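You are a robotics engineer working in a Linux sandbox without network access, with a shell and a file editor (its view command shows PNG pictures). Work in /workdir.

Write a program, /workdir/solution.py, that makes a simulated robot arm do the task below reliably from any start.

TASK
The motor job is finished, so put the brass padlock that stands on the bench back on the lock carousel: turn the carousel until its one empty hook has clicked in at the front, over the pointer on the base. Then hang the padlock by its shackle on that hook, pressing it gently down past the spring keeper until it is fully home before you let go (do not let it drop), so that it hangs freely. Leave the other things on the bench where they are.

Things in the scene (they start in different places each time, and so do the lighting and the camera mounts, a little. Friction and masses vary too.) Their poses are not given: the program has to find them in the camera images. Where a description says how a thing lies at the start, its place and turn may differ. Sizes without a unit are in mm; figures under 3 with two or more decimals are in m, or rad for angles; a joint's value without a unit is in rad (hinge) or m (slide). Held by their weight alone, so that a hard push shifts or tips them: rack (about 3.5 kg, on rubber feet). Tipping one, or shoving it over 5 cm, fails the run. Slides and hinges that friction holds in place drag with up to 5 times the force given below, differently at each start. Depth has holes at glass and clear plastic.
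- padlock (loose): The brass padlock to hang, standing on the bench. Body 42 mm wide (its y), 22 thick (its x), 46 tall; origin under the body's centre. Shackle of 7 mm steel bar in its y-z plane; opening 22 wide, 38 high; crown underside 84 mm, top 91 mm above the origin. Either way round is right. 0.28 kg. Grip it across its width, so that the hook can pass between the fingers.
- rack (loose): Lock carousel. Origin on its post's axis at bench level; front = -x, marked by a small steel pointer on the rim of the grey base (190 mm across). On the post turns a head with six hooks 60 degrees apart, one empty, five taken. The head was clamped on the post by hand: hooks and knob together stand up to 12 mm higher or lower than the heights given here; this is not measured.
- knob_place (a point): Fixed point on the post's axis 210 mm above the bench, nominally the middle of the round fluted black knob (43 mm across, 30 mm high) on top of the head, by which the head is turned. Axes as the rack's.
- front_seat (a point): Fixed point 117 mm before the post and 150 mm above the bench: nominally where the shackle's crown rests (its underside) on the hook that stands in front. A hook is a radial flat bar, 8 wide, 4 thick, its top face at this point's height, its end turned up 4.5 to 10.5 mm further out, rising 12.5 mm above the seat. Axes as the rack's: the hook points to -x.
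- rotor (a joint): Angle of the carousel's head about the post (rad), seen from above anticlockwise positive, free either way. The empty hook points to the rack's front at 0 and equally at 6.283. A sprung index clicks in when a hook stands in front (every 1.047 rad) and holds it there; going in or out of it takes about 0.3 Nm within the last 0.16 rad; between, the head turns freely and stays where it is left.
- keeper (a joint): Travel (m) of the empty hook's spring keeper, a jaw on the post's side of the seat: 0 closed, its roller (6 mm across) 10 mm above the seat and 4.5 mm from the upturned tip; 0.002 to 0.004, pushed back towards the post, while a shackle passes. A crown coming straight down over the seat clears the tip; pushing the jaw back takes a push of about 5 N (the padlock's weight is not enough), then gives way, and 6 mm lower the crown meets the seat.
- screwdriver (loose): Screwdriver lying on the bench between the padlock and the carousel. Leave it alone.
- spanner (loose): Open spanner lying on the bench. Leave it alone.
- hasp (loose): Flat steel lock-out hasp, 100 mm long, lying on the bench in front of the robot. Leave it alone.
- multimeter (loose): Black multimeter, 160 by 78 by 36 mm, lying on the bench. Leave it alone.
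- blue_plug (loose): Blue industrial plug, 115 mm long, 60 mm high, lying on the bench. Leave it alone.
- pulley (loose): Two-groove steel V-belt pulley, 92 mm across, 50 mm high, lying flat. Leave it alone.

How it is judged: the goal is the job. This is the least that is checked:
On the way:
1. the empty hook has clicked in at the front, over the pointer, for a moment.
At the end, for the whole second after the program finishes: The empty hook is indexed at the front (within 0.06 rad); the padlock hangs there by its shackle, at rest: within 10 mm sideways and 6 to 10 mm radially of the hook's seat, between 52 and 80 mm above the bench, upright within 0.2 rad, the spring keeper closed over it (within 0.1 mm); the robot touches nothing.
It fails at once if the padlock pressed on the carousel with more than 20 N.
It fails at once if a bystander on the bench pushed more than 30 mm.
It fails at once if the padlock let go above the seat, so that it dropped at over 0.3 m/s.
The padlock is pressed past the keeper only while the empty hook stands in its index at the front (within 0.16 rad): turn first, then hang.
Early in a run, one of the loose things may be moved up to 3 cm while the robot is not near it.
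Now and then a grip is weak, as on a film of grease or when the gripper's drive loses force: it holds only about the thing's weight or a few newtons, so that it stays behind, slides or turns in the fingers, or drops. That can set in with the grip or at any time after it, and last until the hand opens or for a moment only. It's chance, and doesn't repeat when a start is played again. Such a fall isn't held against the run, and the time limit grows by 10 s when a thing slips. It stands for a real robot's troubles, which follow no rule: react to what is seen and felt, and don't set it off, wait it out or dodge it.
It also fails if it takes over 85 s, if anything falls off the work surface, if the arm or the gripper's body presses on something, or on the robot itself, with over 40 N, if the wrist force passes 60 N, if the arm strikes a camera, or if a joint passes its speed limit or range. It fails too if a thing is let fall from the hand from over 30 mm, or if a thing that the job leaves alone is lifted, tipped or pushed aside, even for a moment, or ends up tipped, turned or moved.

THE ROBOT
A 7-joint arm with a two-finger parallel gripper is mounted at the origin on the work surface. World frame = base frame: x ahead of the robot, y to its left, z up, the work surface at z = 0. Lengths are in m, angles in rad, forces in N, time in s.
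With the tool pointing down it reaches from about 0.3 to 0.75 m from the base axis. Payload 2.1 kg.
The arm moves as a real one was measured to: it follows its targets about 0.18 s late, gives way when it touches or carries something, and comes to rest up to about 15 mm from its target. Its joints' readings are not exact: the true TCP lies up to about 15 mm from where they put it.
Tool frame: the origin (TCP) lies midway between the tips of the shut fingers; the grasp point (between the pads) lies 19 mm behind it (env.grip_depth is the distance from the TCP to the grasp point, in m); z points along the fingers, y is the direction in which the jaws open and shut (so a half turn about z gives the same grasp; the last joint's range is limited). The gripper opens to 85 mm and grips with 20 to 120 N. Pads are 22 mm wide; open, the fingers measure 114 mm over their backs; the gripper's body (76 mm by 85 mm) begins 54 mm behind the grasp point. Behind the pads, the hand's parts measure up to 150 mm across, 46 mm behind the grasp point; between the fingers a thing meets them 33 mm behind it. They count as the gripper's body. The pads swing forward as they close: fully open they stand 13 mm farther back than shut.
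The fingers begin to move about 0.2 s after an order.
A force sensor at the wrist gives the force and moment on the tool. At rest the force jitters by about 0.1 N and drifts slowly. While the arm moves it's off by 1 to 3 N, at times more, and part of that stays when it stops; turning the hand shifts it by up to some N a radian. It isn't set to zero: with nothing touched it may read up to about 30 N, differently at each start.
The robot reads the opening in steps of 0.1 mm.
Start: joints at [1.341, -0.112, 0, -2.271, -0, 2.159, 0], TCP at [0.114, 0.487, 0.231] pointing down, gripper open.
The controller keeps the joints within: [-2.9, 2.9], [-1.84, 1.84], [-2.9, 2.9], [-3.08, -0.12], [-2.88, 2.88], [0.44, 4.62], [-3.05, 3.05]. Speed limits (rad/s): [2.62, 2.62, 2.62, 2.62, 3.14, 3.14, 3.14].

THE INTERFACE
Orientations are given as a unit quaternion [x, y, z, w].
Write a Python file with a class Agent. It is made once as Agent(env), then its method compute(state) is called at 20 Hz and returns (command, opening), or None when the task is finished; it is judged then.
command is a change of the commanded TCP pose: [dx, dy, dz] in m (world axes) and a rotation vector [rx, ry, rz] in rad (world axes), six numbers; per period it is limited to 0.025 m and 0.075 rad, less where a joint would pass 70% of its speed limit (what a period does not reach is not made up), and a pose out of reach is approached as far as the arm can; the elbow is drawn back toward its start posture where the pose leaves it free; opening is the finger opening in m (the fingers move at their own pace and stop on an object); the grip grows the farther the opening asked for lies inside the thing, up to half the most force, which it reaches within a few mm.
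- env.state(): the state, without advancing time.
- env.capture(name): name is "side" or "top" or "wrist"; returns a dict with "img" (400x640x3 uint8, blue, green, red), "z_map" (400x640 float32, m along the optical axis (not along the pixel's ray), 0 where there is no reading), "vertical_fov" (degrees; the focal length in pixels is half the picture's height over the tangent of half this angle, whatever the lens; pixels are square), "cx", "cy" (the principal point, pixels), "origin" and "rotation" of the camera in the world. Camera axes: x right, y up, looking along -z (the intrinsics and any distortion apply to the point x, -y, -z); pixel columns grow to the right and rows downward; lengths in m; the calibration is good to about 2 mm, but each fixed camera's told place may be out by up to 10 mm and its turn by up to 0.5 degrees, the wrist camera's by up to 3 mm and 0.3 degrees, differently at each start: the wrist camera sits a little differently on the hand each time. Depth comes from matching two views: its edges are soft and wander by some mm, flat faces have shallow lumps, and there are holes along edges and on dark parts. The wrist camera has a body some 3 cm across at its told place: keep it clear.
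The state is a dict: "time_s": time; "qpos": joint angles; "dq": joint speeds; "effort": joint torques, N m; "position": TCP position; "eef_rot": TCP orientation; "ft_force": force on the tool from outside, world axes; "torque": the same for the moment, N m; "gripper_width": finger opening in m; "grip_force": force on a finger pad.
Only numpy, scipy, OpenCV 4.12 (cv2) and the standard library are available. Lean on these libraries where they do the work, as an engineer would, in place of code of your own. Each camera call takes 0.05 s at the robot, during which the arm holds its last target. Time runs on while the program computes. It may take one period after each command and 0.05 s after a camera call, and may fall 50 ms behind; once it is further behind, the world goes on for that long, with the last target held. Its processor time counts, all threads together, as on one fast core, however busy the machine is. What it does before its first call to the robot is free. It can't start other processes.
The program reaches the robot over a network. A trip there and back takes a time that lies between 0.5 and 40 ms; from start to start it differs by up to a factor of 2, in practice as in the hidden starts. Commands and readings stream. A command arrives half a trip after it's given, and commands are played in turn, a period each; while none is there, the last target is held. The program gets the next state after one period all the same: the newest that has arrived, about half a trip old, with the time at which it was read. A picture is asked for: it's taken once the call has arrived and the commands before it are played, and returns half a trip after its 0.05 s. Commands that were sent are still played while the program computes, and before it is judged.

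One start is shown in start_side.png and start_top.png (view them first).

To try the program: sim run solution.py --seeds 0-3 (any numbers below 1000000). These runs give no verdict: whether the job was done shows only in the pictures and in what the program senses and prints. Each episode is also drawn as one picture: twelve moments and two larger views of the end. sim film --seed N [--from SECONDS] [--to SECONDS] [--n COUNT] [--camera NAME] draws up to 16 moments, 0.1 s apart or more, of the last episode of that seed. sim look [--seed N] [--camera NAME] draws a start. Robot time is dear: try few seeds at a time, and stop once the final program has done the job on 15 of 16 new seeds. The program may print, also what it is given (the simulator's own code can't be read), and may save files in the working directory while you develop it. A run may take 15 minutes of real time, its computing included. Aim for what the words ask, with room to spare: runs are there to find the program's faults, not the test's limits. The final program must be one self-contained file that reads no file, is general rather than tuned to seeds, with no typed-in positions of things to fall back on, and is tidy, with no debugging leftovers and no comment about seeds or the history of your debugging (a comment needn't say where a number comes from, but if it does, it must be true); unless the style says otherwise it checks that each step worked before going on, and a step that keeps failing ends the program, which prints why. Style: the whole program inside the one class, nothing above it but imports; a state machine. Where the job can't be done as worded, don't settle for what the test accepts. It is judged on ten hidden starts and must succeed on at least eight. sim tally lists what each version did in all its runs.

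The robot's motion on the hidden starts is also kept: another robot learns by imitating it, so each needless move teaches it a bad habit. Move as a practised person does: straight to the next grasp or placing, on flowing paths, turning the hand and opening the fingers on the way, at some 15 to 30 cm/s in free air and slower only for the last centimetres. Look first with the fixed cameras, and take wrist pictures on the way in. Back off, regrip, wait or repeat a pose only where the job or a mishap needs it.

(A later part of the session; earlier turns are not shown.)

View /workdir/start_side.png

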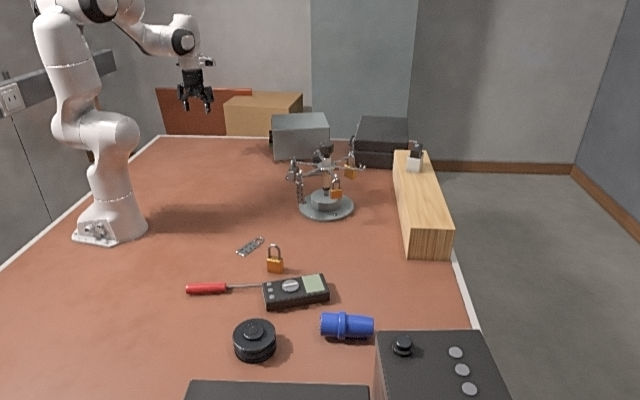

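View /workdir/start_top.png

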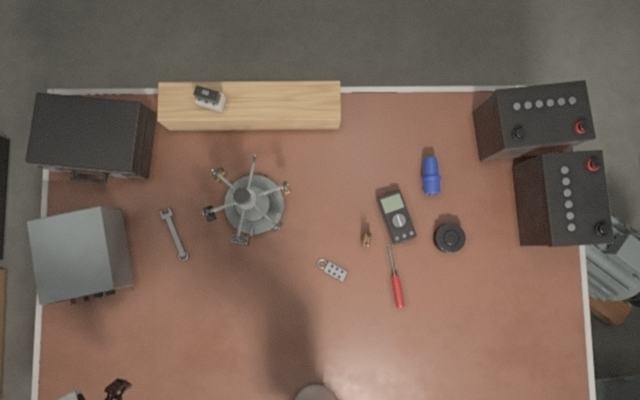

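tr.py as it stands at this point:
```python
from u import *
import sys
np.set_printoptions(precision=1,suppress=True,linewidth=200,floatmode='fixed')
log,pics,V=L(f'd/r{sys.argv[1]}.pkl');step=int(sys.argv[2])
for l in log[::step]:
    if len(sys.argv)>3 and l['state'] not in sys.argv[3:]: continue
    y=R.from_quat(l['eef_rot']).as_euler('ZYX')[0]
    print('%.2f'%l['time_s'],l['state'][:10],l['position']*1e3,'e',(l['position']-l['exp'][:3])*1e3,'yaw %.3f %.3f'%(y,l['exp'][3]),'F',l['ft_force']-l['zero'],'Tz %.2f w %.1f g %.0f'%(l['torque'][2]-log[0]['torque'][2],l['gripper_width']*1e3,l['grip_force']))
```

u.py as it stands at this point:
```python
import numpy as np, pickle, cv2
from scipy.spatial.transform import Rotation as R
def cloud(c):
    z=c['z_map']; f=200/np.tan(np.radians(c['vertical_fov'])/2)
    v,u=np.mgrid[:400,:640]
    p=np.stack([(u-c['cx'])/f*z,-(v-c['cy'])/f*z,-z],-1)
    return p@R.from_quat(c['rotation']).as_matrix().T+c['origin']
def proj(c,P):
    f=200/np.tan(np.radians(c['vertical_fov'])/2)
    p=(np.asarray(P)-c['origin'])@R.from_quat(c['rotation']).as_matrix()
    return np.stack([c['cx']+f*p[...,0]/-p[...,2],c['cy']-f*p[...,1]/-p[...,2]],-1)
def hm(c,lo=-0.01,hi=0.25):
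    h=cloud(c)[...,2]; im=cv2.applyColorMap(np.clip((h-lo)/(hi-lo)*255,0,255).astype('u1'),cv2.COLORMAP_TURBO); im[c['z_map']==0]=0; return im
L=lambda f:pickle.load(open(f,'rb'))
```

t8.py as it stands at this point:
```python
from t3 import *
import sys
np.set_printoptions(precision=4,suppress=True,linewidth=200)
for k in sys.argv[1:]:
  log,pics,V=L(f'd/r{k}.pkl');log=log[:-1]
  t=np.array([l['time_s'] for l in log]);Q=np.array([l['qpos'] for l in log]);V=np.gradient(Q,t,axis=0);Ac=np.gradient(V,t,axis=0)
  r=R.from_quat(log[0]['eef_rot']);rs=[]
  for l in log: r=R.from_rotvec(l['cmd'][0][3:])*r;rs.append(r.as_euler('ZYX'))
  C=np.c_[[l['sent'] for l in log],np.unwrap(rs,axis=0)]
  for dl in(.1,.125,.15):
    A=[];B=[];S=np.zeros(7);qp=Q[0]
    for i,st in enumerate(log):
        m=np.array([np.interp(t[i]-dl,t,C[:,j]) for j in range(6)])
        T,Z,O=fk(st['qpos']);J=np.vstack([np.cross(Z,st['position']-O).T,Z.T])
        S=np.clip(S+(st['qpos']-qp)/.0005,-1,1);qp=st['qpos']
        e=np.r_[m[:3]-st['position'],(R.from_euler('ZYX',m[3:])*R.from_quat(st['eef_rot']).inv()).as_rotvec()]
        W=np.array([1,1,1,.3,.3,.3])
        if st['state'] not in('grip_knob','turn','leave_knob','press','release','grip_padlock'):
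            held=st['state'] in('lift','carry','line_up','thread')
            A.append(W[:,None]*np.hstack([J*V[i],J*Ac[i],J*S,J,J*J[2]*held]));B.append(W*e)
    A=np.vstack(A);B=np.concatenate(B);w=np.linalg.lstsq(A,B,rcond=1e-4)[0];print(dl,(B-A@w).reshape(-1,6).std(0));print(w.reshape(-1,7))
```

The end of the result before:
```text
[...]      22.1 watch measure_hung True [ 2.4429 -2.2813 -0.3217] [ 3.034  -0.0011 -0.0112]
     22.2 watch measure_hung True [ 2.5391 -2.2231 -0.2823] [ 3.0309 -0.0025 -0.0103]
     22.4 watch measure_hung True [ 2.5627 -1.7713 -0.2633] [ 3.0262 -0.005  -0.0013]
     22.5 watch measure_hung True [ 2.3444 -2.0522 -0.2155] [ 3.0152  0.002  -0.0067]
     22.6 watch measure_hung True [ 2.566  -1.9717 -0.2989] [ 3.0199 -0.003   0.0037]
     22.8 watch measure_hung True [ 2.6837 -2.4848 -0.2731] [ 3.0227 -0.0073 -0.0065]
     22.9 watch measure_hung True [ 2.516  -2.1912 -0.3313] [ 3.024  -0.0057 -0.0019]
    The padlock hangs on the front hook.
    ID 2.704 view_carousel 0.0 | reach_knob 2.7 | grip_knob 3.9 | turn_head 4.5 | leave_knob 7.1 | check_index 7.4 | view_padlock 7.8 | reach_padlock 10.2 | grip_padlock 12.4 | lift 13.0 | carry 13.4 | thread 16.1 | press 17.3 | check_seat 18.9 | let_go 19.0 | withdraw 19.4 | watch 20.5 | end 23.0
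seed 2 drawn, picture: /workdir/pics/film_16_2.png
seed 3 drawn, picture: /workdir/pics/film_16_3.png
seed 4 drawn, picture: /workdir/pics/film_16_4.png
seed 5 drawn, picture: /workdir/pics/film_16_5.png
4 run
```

```bash
cd /workdir; python3 tr.py 14.004 2 thread press check_seat let_go withdraw; python3 tr.py 2.704 3 view_carousel reach_knob grip_knob turn_head leave_knob check_index view_padlock reach_padlock grip_padlock lift carry
cat > pl.py <<'E'
from u import *
import sys
rows=[]
for k in sys.argv[1:]:
    log,pics,V=L(f'd/r{k}.pkl');t=np.array([l['time_s'] for l in log]);P=np.array([l['position'] for l in log])
    y=np.unwrap([R.from_quat(l['eef_rot']).as_euler('ZYX')[0] for l in log]);v=np.linalg.norm(np.gradient(P,t,axis=0),axis=1)
    im=np.full((330,1800,3),255,'u1');sc=1150/max(t[-1],20)
    pl=lambda a,b,c:cv2.polylines(im,[np.c_[a,b].astype(np.int32)],False,c,1,cv2.LINE_AA)
    for g in(0,.1,.2,.3): pl([0,1150],[320-g*800]*2,(220,220,220))
    pl(t*sc,320-v*800,(0,0,0));pl(t*sc,320-P[:,2]*800,(255,0,0));pl(t*sc,160-y*60,(0,140,0));pl(t*sc,320-np.array([l['gripper_width'] for l in log])*800,(0,0,255))
    p=None;j=0
    for l in log:
        if l['state']!=p: p=l['state'];j+=1;cv2.putText(im,p,(int(l['time_s']*sc),12+j%3*12),0,.35,(90,90,90));pl([l['time_s']*sc]*2,[0,330],(225,225,225))
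    pl(1480-P[:,1]*550,400-P[:,0]*550,(0,0,0));c=(int(1480-V['post'][1]*550),int(400-V['post'][0]*550));cv2.circle(im,c,int(.13*550),(0,0,255))
    rows.append(im)
cv2.imwrite('a.png',np.vstack(rows))
E
python3 pl.py 0.464 5.615 14.004 2.704
```

View /workdir/a.png

```text
15.23 thread [436.9 195.1 141.3] e [-2.7  1.8 -6.5] yaw -0.245 -0.245 F [-0.2 -1.2 -0.5] Tz 0.06 w 33.9 g 60
15.33 thread [437.9 193.7 141.4] e [-1.7  0.4 -6.4] yaw -0.243 -0.245 F [-0.4 -1.8 -0.0] Tz 0.06 w 33.9 g 60
15.43 thread [439.7 193.0 142.4] e [-0.3 -0.5 -5.3] yaw -0.242 -0.245 F [-0.8 -1.4  0.3] Tz 0.07 w 33.9 g 60
15.53 thread [441.6 192.6 143.7] e [ 0.5 -1.2 -3.7] yaw -0.239 -0.244 F [-0.6 -1.5 -0.3] Tz 0.06 w 33.9 g 60
15.63 thread [444.0 191.9 145.3] e [ 0.4 -1.9 -1.8] yaw -0.239 -0.243 F [-0.9 -1.2  0.2] Tz 0.07 w 33.9 g 60
15.73 thread [447.3 190.0 147.2] e [-0.5 -3.3  0.2] yaw -0.240 -0.242 F [-0.6 -1.5 -0.2] Tz 0.07 w 33.9 g 60
15.83 thread [451.1 187.4 149.1] e [-1.6 -4.6  2.2] yaw -0.242 -0.242 F [-1.4 -1.2  0.1] Tz 0.06 w 33.9 g 60
15.93 thread [455.6 185.7 150.4] e [-2.4 -5.0  3.5] yaw -0.243 -0.242 F [-0.6 -1.2  0.0] Tz 0.07 w 33.9 g 60
16.03 thread [460.6 185.0 150.7] e [-2.7 -4.3  3.8] yaw -0.243 -0.242 F [-1.0 -1.8  0.3] Tz 0.07 w 33.9 g 60
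16.13 thread [465.7 185.0 149.8] e [-2.4 -3.1  2.9] yaw -0.243 -0.242 F [-0.8 -1.5 -0.0] Tz 0.07 w 33.9 g 60
16.23 thread [469.9 185.1 148.1] e [-1.8 -2.0  1.2] yaw -0.244 -0.242 F [-1.2 -1.5  0.1] Tz 0.07 w 33.9 g 60
16.42 press [474.0 185.5 145.2] e [-0.4 -0.9 -1.6] yaw -0.245 -0.242 F [-0.7 -1.3  0.3] Tz 0.06 w 33.9 g 60
16.52 press [474.7 185.9 144.7] e [-0.0 -0.4 -2.2] yaw -0.244 -0.242 F [-0.5 -1.3  0.2] Tz 0.08 w 33.9 g 60
16.62 press [474.8 186.4 144.8] e [ 0.1  0.2 -2.0] yaw -0.244 -0.242 F [-0.2 -1.2 -0.0] Tz 0.07 w 33.9 g 60
16.72 press [474.7 186.6 144.8] e [ 0.1  0.8 -1.5] yaw -0.243 -0.242 F [-0.5 -1.0  0.3] Tz 0.07 w 33.9 g 60
16.82 press [474.6 186.4 144.5] e [ 0.1  1.1 -0.7] yaw -0.243 -0.242 F [-0.7 -1.3  0.5] Tz 0.07 w 33.9 g 60
16.92 press [474.4 185.9 143.5] e [-0.1  0.9  0.1] yaw -0.244 -0.242 F [-0.5 -1.5  0.4] Tz 0.07 w 33.9 g 60
17.02 press [474.0 185.3 141.6] e [-0.4  0.4  0.6] yaw -0.245 -0.242 F [-0.2 -1.3  0.2] Tz 0.07 w 33.9 g 60
17.12 press [474.2 185.1 139.3] e [-0.3  0.2  0.8] yaw -0.246 -0.242 F [-1.3 -1.4  0.4] Tz 0.07 w 33.9 g 60
17.22 press [474.9 185.2 136.7] e [0.4 0.3 0.7] yaw -0.246 -0.242 F [-0.4 -1.6  0.5] Tz 0.08 w 33.9 g 60
17.32 press [475.1 185.4 134.2] e [0.7 0.5 0.7] yaw -0.246 -0.242 F [-3.1 -1.1  3.2] Tz 0.06 w 33.9 g 60
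17.42 press [474.3 186.2 133.2] e [-0.2  1.3  2.1] yaw -0.244 -0.242 F [-2.8 -1.5  2.1] Tz 0.06 w 33.9 g 60
17.52 press [473.6 186.9 132.0] e [-0.8  2.0  3.4] yaw -0.241 -0.242 F [-2.3 -0.9  1.9] Tz 0.06 w 33.9 g 60
17.62 press [474.3 186.8 130.5] e [-0.1  1.9  4.4] yaw -0.240 -0.242 F [-2.6 -0.9  2.6] Tz 0.06 w 33.9 g 60
17.72 press [474.6 186.6 128.2] e [0.1 1.7 4.6] yaw -0.239 -0.242 F [-1.7 -0.5  0.8] Tz 0.06 w 33.9 g 60
17.82 press [474.6 186.0 124.2] e [0.1 1.1 3.2] yaw -0.238 -0.242 F [-1.2 -1.6  0.8] Tz 0.07 w 33.9 g 60
17.92 check_seat [476.1 184.6 122.2] e [ 1.6 -0.3  3.7] yaw -0.239 -0.242 F [-2.9 -1.9  7.1] Tz 0.07 w 33.9 g 61
18.10 let_go [478.1 184.0 122.6] e [ 3.6 -0.9  6.5] yaw -0.240 -0.242 F [-1.4 -2.1  3.6] Tz 0.07 w 33.9 g 60
18.20 let_go [478.0 184.1 122.6] e [ 3.6 -0.8  5.2] yaw -0.240 -0.242 F [-1.0 -2.4  3.5] Tz 0.07 w 33.9 g 60
18.30 let_go [478.0 184.1 122.6] e [ 3.6 -0.8  3.7] yaw -0.240 -0.242 F [-0.6 -2.4  1.2] Tz 0.08 w 35.4 g 13
18.40 let_go [477.8 184.7 122.5] e [ 3.3 -0.2  2.6] yaw -0.239 -0.242 F [-0.8 -1.7  2.7] Tz 0.08 w 49.7 g 0
18.50 withdraw [477.5 185.5 122.5] e [3.0 0.6 1.2] yaw -0.237 -0.242 F [-0.7 -1.3  3.2] Tz 0.07 w 63.3 g 0
18.60 withdraw [477.3 186.0 122.5] e [2.8 1.1 0.2] yaw -0.236 -0.242 F [-0.8 -1.4  2.5] Tz 0.08 w 64.0 g 0
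18.70 withdraw [477.3 186.0 122.7] e [ 2.9  1.1 -0.5] yaw -0.235 -0.242 F [-1.0 -1.4  2.4] Tz 0.08 w 64.0 g 0
18.80 withdraw [477.1 185.5 124.9] e [ 2.6  0.6 -1.6] yaw -0.236 -0.242 F [-0.6 -1.5  1.6] Tz 0.08 w 64.0 g 0
18.90 withdraw [475.8 184.5 132.4] e [ 1.4 -0.4 -2.3] yaw -0.236 -0.242 F [-1.1 -2.1  2.0] Tz 0.07 w 64.0 g 0
19.00 withdraw [474.9 183.7 146.8] e [ 0.4 -1.2 -1.3] yaw -0.236 -0.242 F [-0.7 -1.3  2.5] Tz 0.06 w 64.0 g 0
19.10 withdraw [475.0 183.4 166.5] e [ 0.5 -1.5  1.6] yaw -0.236 -0.242 F [-0.1 -1.3  2.3] Tz 0.07 w 64.0 g 0
19.20 withdraw [475.4 183.3 187.5] e [ 0.9 -1.6  5.1] yaw -0.237 -0.242 F [-0.6 -1.9  2.9] Tz 0.07 w 64.0 g 0
19.30 withdraw [475.7 183.2 205.6] e [ 1.2 -1.7  7.6] yaw -0.237 -0.242 F [ 0.1 -2.0  3.7] Tz 0.07 w 64.0 g 0
19.40 withdraw [475.8 183.3 217.0] e [ 1.4 -1.6  7.9] yaw -0.237 -0.242 F [-1.1 -1.2  4.0] Tz 0.07 w 64.0 g 0
19.50 withdraw [475.8 183.7 220.6] e [ 1.3 -1.2  5.7] yaw -0.239 -0.242 F [-0.9 -1.3  3.6] Tz 0.07 w 64.0 g 0
0.00 view_carou [114.0 487.2 232.2] e [0.0 0.0 0.0] yaw 1.341 1.341 F [  2.7 -14.0  -2.7] Tz 0.00 w 85.4 g 0
0.37 view_carou [114.0 487.2 232.2] e [-0.1  0.0 -0.0] yaw 1.341 1.341 F [  2.5 -14.1  -2.6] Tz 0.00 w 85.4 g 0
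0.52 view_carou [115.5 486.7 232.2] e [-0.9  1.2 -0.3] yaw 1.338 1.341 F [  2.2 -13.4  -3.0] Tz -0.00 w 76.6 g 0
0.67 view_carou [126.6 480.0 231.5] e [-2.8  3.9 -2.3] yaw 1.339 1.341 F [  1.4 -12.9  -3.1] Tz 0.01 w 75.0 g 0
0.82 view_carou [155.9 461.1 233.1] e [-0.6  4.5 -3.5] yaw 1.341 1.341 F [  2.6 -13.0  -3.3] Tz 0.01 w 75.0 g 0
0.97 view_carou [194.2 435.1 238.6] e [ 4.4  2.5 -1.5] yaw 1.338 1.341 F [  2.0 -13.3  -2.0] Tz 0.01 w 75.0 g 0
1.12 view_carou [229.4 408.4 244.5] e [5.7 0.4 0.9] yaw 1.336 1.341 F [  1.8 -14.4  -1.5] Tz 0.01 w 75.0 g 0
1.27 view_carou [261.0 383.9 248.5] e [3.3 0.3 1.4] yaw 1.339 1.341 F [  1.6 -13.2  -2.8] Tz -0.00 w 75.0 g 0
1.42 view_carou [292.7 359.7 250.4] e [ 1.1  0.6 -0.3] yaw 1.341 1.341 F [  3.1 -14.8  -2.8] Tz 0.02 w 75.0 g 0
1.57 view_carou [324.6 334.1 252.3] e [-1.0 -0.5 -2.0] yaw 1.341 1.341 F [  3.1 -13.9  -3.4] Tz 0.01 w 75.0 g 0
1.72 view_carou [356.6 308.6 258.7] e [-3.0 -1.5  0.8] yaw 1.341 1.341 F [  2.8 -14.4  -2.2] Tz 0.01 w 75.0 g 0
1.87 view_carou [389.0 283.4 265.3] e [-4.5 -2.3  3.9] yaw 1.341 1.341 F [  2.6 -14.0  -2.5] Tz -0.00 w 75.0 g 0
2.02 view_carou [423.6 258.1 269.3] e [-3.8 -3.0  4.4] yaw 1.343 1.341 F [  3.1 -14.2  -1.7] Tz -0.02 w 75.0 g 0
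2.17 view_carou [458.2 233.0 271.6] e [-3.2 -3.7  3.2] yaw 1.342 1.341 F [  2.8 -13.7  -2.2] Tz -0.02 w 75.0 g 0
2.32 view_carou [491.7 209.8 274.4] e [-3.6 -2.4  2.4] yaw 1.339 1.341 F [  2.3 -14.4  -3.1] Tz -0.01 w 75.0 g 0
2.47 view_carou [525.3 186.2 278.0] e [-3.7 -1.6  2.5] yaw 1.337 1.341 F [  2.2 -14.6  -2.4] Tz -0.01 w 75.0 g 0
2.62 view_carou [555.2 163.8 280.4] e [-3.5 -2.7  1.8] yaw 1.333 1.341 F [  3.9 -14.3  -2.2] Tz 0.01 w 75.0 g 0
2.85 reach_knob [577.7 145.3 278.1] e [-1.2 -6.6 -2.6] yaw 1.328 1.341 F [  3.5 -14.7  -2.8] Tz 0.00 w 75.0 g 0
3.00 reach_knob [579.3 147.5 277.5] e [-0.8 -3.7 -3.0] yaw 1.332 1.341 F [  3.3 -15.0  -2.7] Tz 0.02 w 75.0 g 0
3.15 reach_knob [582.4 153.7 277.0] e [-0.1  2.5  1.0] yaw 1.341 1.341 F [  2.2 -14.6  -1.6] Tz 0.01 w 75.0 g 0
3.30 reach_knob [589.7 155.1 262.6] e [3.5 4.0 3.3] yaw 1.342 1.341 F [  2.9 -13.9   0.6] Tz -0.02 w 75.0 g 0
3.45 reach_knob [592.7 152.1 230.0] e [ 5.4  1.1 -2.4] yaw 1.339 1.341 F [  1.7 -14.8  -2.7] Tz -0.02 w 75.0 g 0
3.60 reach_knob [590.6 150.4 199.9] e [ 3.4 -0.7 -8.2] yaw 1.339 1.341 F [  2.3 -13.5  -4.5] Tz -0.01 w 75.0 g 0
3.75 reach_knob [588.2 150.6 189.9] e [ 0.9 -0.5 -6.5] yaw 1.340 1.341 F [  2.4 -14.3  -3.6] Tz 0.01 w 75.0 g 0
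3.90 grip_knob [588.9 151.1 192.5] e [ 1.6  0.1 -1.8] yaw 1.339 1.341 F [  2.8 -13.8  -3.3] Tz -0.00 w 75.0 g 0
4.05 grip_knob [589.7 151.3 196.1] e [2.5 0.2 1.9] yaw 1.338 1.341 F [  3.3 -14.5  -2.1] Tz 0.01 w 75.0 g 0
4.20 grip_knob [589.7 151.8 196.5] e [2.4 0.8 2.3] yaw 1.339 1.341 F [  2.6 -14.4  -2.8] Tz -0.00 w 65.8 g 0
4.35 grip_knob [589.3 152.7 196.1] e [2.0 1.7 1.9] yaw 1.339 1.341 F [ -3.6 -13.4   1.1] Tz -0.02 w 43.4 g 3
4.50 turn_head [588.6 152.9 196.5] e [1.3 1.8 2.2] yaw 1.339 1.341 F [  1.7 -14.0  -1.9] Tz 0.02 w 41.2 g 63
4.65 turn_head [588.6 153.0 196.5] e [1.4 2.0 2.2] yaw 1.339 1.341 F [  1.8 -14.9  -1.8] Tz 0.06 w 41.2 g 63
4.80 turn_head [588.7 152.9 196.5] e [1.5 1.8 2.2] yaw 1.335 1.327 F [  1.2 -14.1  -2.2] Tz 0.24 w 41.2 g 63
4.95 turn_head [588.8 152.8 196.5] e [1.6 1.8 2.2] yaw 1.261 1.249 F [  1.0 -13.6  -2.2] Tz 0.24 w 41.2 g 63
5.10 turn_head [588.9 152.8 196.5] e [1.7 1.8 2.3] yaw 1.102 1.088 F [  2.5 -13.2  -3.3] Tz 0.24 w 41.2 g 63
5.25 turn_head [588.9 153.0 196.5] e [1.7 1.9 2.3] yaw 0.917 0.889 F [  1.9 -13.6  -2.2] Tz 0.80 w 41.2 g 63
5.40 turn_head [589.0 152.8 196.5] e [1.8 1.8 2.3] yaw 0.724 0.686 F [  2.5 -14.5  -2.8] Tz 0.42 w 41.2 g 63
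5.55 turn_head [589.2 152.2 196.5] e [2.0 1.1 2.3] yaw 0.516 0.484 F [  4.4 -13.9  -3.5] Tz 0.06 w 41.2 g 63
5.70 turn_head [589.3 152.0 196.5] e [2.0 1.0 2.3] yaw 0.312 0.281 F [  4.4 -14.6  -2.8] Tz -0.03 w 41.2 g 63
5.85 turn_head [589.3 151.8 196.5] e [2.0 0.8 2.3] yaw 0.109 0.079 F [  4.9 -14.7  -1.4] Tz -0.15 w 41.2 g 63
6.00 turn_head [589.2 151.8 196.5] e [2.0 0.7 2.3] yaw -0.093 -0.124 F [  3.7 -13.4  -2.5] Tz 0.10 w 41.2 g 63
6.15 turn_head [589.1 151.7 196.5] e [1.9 0.6 2.2] yaw -0.288 -0.326 F [  3.4 -13.7  -1.7] Tz 0.33 w 41.2 g 63
6.30 turn_head [589.1 151.4 196.5] e [1.9 0.3 2.3] yaw -0.493 -0.529 F [  4.1 -14.7  -3.6] Tz -0.56 w 41.2 g 63
6.45 turn_head [589.1 151.4 196.5] e [1.8 0.3 2.3] yaw -0.699 -0.731 F [  5.6 -16.0  -4.4] Tz -0.70 w 41.2 g 63
6.60 turn_head [589.0 151.3 196.5] e [1.8 0.3 2.3] yaw -0.902 -0.934 F [  5.4 -15.8  -4.5] Tz -0.82 w 41.2 g 63
6.75 turn_head [589.0 151.2 196.5] e [1.8 0.2 2.2] yaw -1.088 -1.125 F [  4.9 -17.9  -3.4] Tz -0.99 w 41.2 g 63
6.90 turn_head [588.9 151.8 196.5] e [1.6 0.7 2.2] yaw -1.195 -1.257 F [  2.9 -19.0  -2.7] Tz -0.77 w 41.2 g 63
7.05 turn_head [588.9 151.5 196.5] e [1.7 0.4 2.2] yaw -1.242 -1.304 F [  3.1 -18.8  -2.2] Tz -1.04 w 41.2 g 63
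7.20 leave_knob [589.0 151.2 196.5] e [1.8 0.2 2.2] yaw -1.268 -1.313 F [  3.5 -17.9  -2.5] Tz -1.08 w 41.2 g 63
7.35 leave_knob [588.8 151.3 196.2] e [1.6 0.2 1.9] yaw -1.276 -1.321 F [  4.8 -17.8  -3.7] Tz -1.20 w 43.7 g 0
7.50 check_inde [588.3 151.5 195.5] e [1.0 0.5 1.2] yaw -1.283 -1.321 F [  5.6 -17.7  -2.9] Tz -1.21 w 65.3 g 0
7.65 check_inde [588.2 152.6 198.2] e [0.9 1.6 0.4] yaw -1.305 -1.321 F [  5.7 -17.9  -4.5] Tz -1.23 w 75.0 g 0
7.80 check_inde [584.4 154.1 222.5] e [-2.9  3.1  1.0] yaw -1.321 -1.321 F [  5.6 -17.7  -3.5] Tz -1.23 w 75.0 g 0
8.03 view_padlo [585.3 155.1 270.3] e [-1.9  4.1 11.8] yaw -1.324 -1.321 F [  5.2 -17.3  -1.0] Tz -1.25 w 75.0 g 0
8.18 view_padlo [585.6 151.9 270.1] e [-1.5  2.0  9.9] yaw -1.324 -1.319 F [  5.3 -17.6  -2.3] Tz -1.26 w 72.5 g 0
8.33 view_padlo [585.3 141.2 261.4] e [-1.1  1.7  1.2] yaw -1.309 -1.304 F [  5.5 -15.9  -2.7] Tz -1.22 w 64.0 g 0
8.48 view_padlo [585.5 115.2 254.9] e [ 1.3  3.9 -4.8] yaw -1.263 -1.263 F [  5.5 -16.1  -2.7] Tz -1.20 w 64.0 g 0
8.63 view_padlo [586.9  73.0 252.5] e [ 5.6  1.6 -5.7] yaw -1.209 -1.206 F [  6.1 -15.6  -2.9] Tz -1.17 w 64.0 g 0
8.78 view_padlo [584.2  26.4 252.6] e [ 6.1 -3.3 -2.9] yaw -1.153 -1.146 F [  7.4 -17.8  -2.2] Tz -1.15 w 64.0 g 0
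8.93 view_padlo [579.0 -15.7 250.6] e [ 4.0 -3.8 -0.8] yaw -1.093 -1.086 F [  6.0 -17.3  -1.2] Tz -1.12 w 64.0 g 0
9.08 view_padlo [574.2 -54.8 245.1] e [ 2.4 -1.4 -0.7] yaw -1.030 -1.026 F [  5.0 -17.2  -1.6] Tz -1.10 w 64.0 g 0
9.23 view_padlo [568.1 -94.9 238.6] e [-0.6 -0.2  0.0] yaw -0.966 -0.966 F [  5.1 -16.9  -2.3] Tz -1.06 w 64.0 g 0
9.38 view_padlo [ 562.8 -136.7  229.8] e [-2.8 -1.1  0.3] yaw -0.904 -0.906 F [  6.0 -15.9  -2.7] Tz -1.03 w 64.0 g 0
9.53 view_padlo [ 557.5 -175.6  216.4] e [-5.1  0.3 -1.8] yaw -0.844 -0.846 F [  5.4 -17.1  -3.6] Tz -0.99 w 64.0 g 0
9.68 view_padlo [ 554.5 -213.5  203.1] e [-5.2  2.0 -1.5] yaw -0.785 -0.786 F [  5.8 -17.1  -1.1] Tz -0.97 w 64.0 g 0
9.83 view_padlo [ 552.2 -252.2  189.1] e [-4.5  1.9  0.6] yaw -0.726 -0.725 F [  5.2 -16.8  -1.2] Tz -0.93 w 64.0 g 0
9.98 view_padlo [ 549.3 -290.7  171.0] e [-4.6  0.6  1.4] yaw -0.668 -0.666 F [  5.9 -16.6  -2.0] Tz -0.89 w 64.0 g 0
10.13 view_padlo [ 545.6 -323.7  150.1] e [-5.9 -0.9 -0.4] yaw -0.621 -0.613 F [  6.2 -16.4  -2.4] Tz -0.85 w 64.0 g 0
10.37 reach_padl [ 543.2 -346.4  132.7] e [-6.8 -2.5 -3.2] yaw -0.593 -0.576 F [  5.4 -17.1  -3.3] Tz -0.83 w 64.0 g 0
10.52 reach_padl [ 548.0 -345.5  134.6] e [-2.2 -0.3 -0.2] yaw -0.585 -0.573 F [  4.7 -16.1  -2.8] Tz -0.82 w 64.0 g 0
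10.67 reach_padl [ 557.2 -343.0  136.0] e [3.2 5.0 5.0] yaw -0.572 -0.568 F [  5.4 -15.1  -1.8] Tz -0.84 w 64.0 g 0
10.82 reach_padl [ 568.9 -347.7  125.1] e [3.6 8.0 8.1] yaw -0.553 -0.551 F [  6.4 -15.2  -1.6] Tz -0.83 w 64.0 g 0
10.97 reach_padl [ 576.6 -357.6   97.5] e [0.3 5.8 3.1] yaw -0.542 -0.534 F [  6.5 -15.9  -1.3] Tz -0.79 w 64.0 g 0
11.12 reach_padl [ 576.1 -362.6   64.7] e [-3.9  3.3 -7.8] yaw -0.540 -0.529 F [  6.5 -16.7  -3.6] Tz -0.78 w 64.0 g 0
11.27 reach_padl [ 575.8 -362.7   48.3] e [ -4.4   3.3 -11.8] yaw -0.537 -0.529 F [  5.5 -15.9  -4.5] Tz -0.79 w 64.0 g 0
11.42 reach_padl [ 580.7 -364.1   52.0] e [ 0.6  1.9 -5.2] yaw -0.531 -0.529 F [  6.0 -15.7  -2.6] Tz -0.79 w 64.0 g 0
11.57 reach_padl [ 584.6 -366.5   57.7] e [ 4.5 -0.4  0.6] yaw -0.526 -0.529 F [  6.3 -16.0  -2.4] Tz -0.79 w 64.0 g 0
11.72 reach_padl [ 584.3 -367.7   58.7] e [ 4.2 -1.6  1.7] yaw -0.524 -0.529 F [  5.4 -16.2  -2.5] Tz -0.78 w 64.0 g 0
11.87 reach_padl [ 583.7 -368.3   58.4] e [ 3.6 -2.3  1.3] yaw -0.521 -0.529 F [  5.5 -16.3  -2.4] Tz -0.77 w 64.0 g 0
12.02 reach_padl [ 583.5 -368.3   58.1] e [ 3.4 -2.3  1.0] yaw -0.519 -0.529 F [  5.8 -16.1  -2.5] Tz -0.78 w 64.0 g 0
12.17 reach_padl [ 583.6 -368.0   57.9] e [ 3.4 -2.0  0.8] yaw -0.516 -0.529 F [  5.8 -16.1  -2.8] Tz -0.78 w 64.0 g 0
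12.32 reach_padl [ 583.5 -368.0   57.7] e [ 3.3 -2.0  0.6] yaw -0.514 -0.529 F [  5.6 -16.0  -2.8] Tz -0.77 w 64.0 g 0
12.47 grip_padlo [ 583.2 -368.2   57.5] e [ 3.1 -2.1  0.4] yaw -0.513 -0.529 F [  6.0 -15.9  -2.9] Tz -0.78 w 64.0 g 0
12.62 grip_padlo [ 583.1 -368.2   57.3] e [ 2.9 -2.1  0.2] yaw -0.513 -0.529 F [  5.8 -16.2  -2.6] Tz -0.77 w 64.0 g 0
12.77 grip_padlo [ 583.0 -368.0   57.1] e [ 2.9 -2.0  0.0] yaw -0.512 -0.529 F [  5.6 -16.3  -2.4] Tz -0.77 w 47.2 g 0
12.92 grip_padlo [ 583.2 -368.2   57.9] e [ 3.1 -2.2  0.8] yaw -0.512 -0.529 F [  6.2 -16.4  -4.4] Tz -0.78 w 33.8 g 60
13.07 lift [ 582.8 -367.8   57.3] e [ 2.6 -1.8  0.3] yaw -0.512 -0.529 F [  6.2 -16.2  -1.7] Tz -0.77 w 33.8 g 60
13.22 lift [ 581.9 -367.3   58.1] e [ 1.7 -1.3 -1.6] yaw -0.518 -0.529 F [  5.9 -16.5  -6.8] Tz -0.78 w 33.8 g 60
13.37 carry [ 578.1 -365.0   73.5] e [-2.0  1.0 -6.1] yaw -0.525 -0.529 F [  5.7 -15.6  -8.0] Tz -0.77 w 33.8 g 60
13.60 carry [ 578.7 -363.5  133.8] e [-1.4  2.5  8.1] yaw -0.534 -0.529 F [  5.3 -15.1  -3.0] Tz -0.79 w 33.8 g 60
13.75 carry [ 578.7 -363.9  147.2] e [ 0.7  0.1 12.6] yaw -0.531 -0.527 F [  7.0 -17.1  -2.8] Tz -0.80 w 33.8 g 60
13.90 carry [ 569.2 -356.2  134.1] e [ 2.6 -3.5 -2.4] yaw -0.521 -0.515 F [  7.1 -16.9  -5.2] Tz -0.76 w 33.8 g 60
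14.05 carry [ 549.0 -334.7  120.6] e [  5.6  -6.2 -15.8] yaw -0.502 -0.492 F [  6.5 -17.3  -7.6] Tz -0.76 w 33.8 g 60
14.20 carry [ 523.6 -303.1  123.4] e [  7.2  -5.8 -13.0] yaw -0.472 -0.463 F [  6.3 -15.7  -6.1] Tz -0.74 w 33.8 g 60
14.35 carry [ 497.1 -266.0  132.9] e [ 5.9 -2.3 -3.6] yaw -0.439 -0.434 F [  6.3 -16.5  -5.5] Tz -0.72 w 33.8 g 60
14.50 carry [ 470.8 -227.6  136.4] e [ 2.4  0.9 -0.0] yaw -0.409 -0.405 F [  5.5 -16.4  -4.4] Tz -0.70 w 33.8 g 60
14.65 carry [ 447.6 -189.0  133.7] e [-0.8  2.6 -2.7] yaw -0.381 -0.376 F [  6.0 -15.6  -4.9] Tz -0.68 w 33.8 g 60
14.80 carry [ 429.2 -150.8  131.3] e [-2.3  2.4 -5.2] yaw -0.351 -0.346 F [  5.3 -16.6  -5.9] Tz -0.66 w 33.8 g 60
14.95 carry [ 415.4 -113.0  131.9] e [-2.5  0.6 -4.6] yaw -0.322 -0.317 F [  6.0 -15.9  -5.7] Tz -0.62 w 33.8 g 60
15.10 carry [405.7 -73.5 133.9] e [-2.3 -0.7 -2.6] yaw -0.295 -0.288 F [  5.7 -14.8  -5.4] Tz -0.60 w 33.8 g 60
15.25 carry [399.9 -32.3 135.2] e [-2.0 -1.0 -1.3] yaw -0.268 -0.258 F [  4.4 -15.7  -4.8] Tz -0.60 w 33.8 g 60
15.40 carry [398.0   8.9 135.7] e [-1.9 -1.7 -0.8] yaw -0.239 -0.229 F [  6.9 -15.9  -5.2] Tz -0.57 w 33.8 g 60
15.55 carry [396.4  48.2 135.9] e [-5.8 -4.3 -0.6] yaw -0.209 -0.200 F [  4.5 -15.0  -6.5] Tz -0.56 w 33.8 g 60
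15.70 carry [402.1  87.9 140.4] e [-7.0 -6.0  3.9] yaw -0.180 -0.171 F [  5.0 -15.9  -6.8] Tz -0.53 w 33.8 g 60
15.85 carry [415.1 130.1 144.2] e [-5.3 -2.8  7.7] yaw -0.146 -0.142 F [  6.3 -15.6  -5.1] Tz -0.53 w 33.8 g 60
16.00 carry [427.0 161.9 142.1] e [-5.2  0.7  5.6] yaw -0.116 -0.121 F [  5.8 -14.2  -4.7] Tz -0.49 w 33.8 g 60
```

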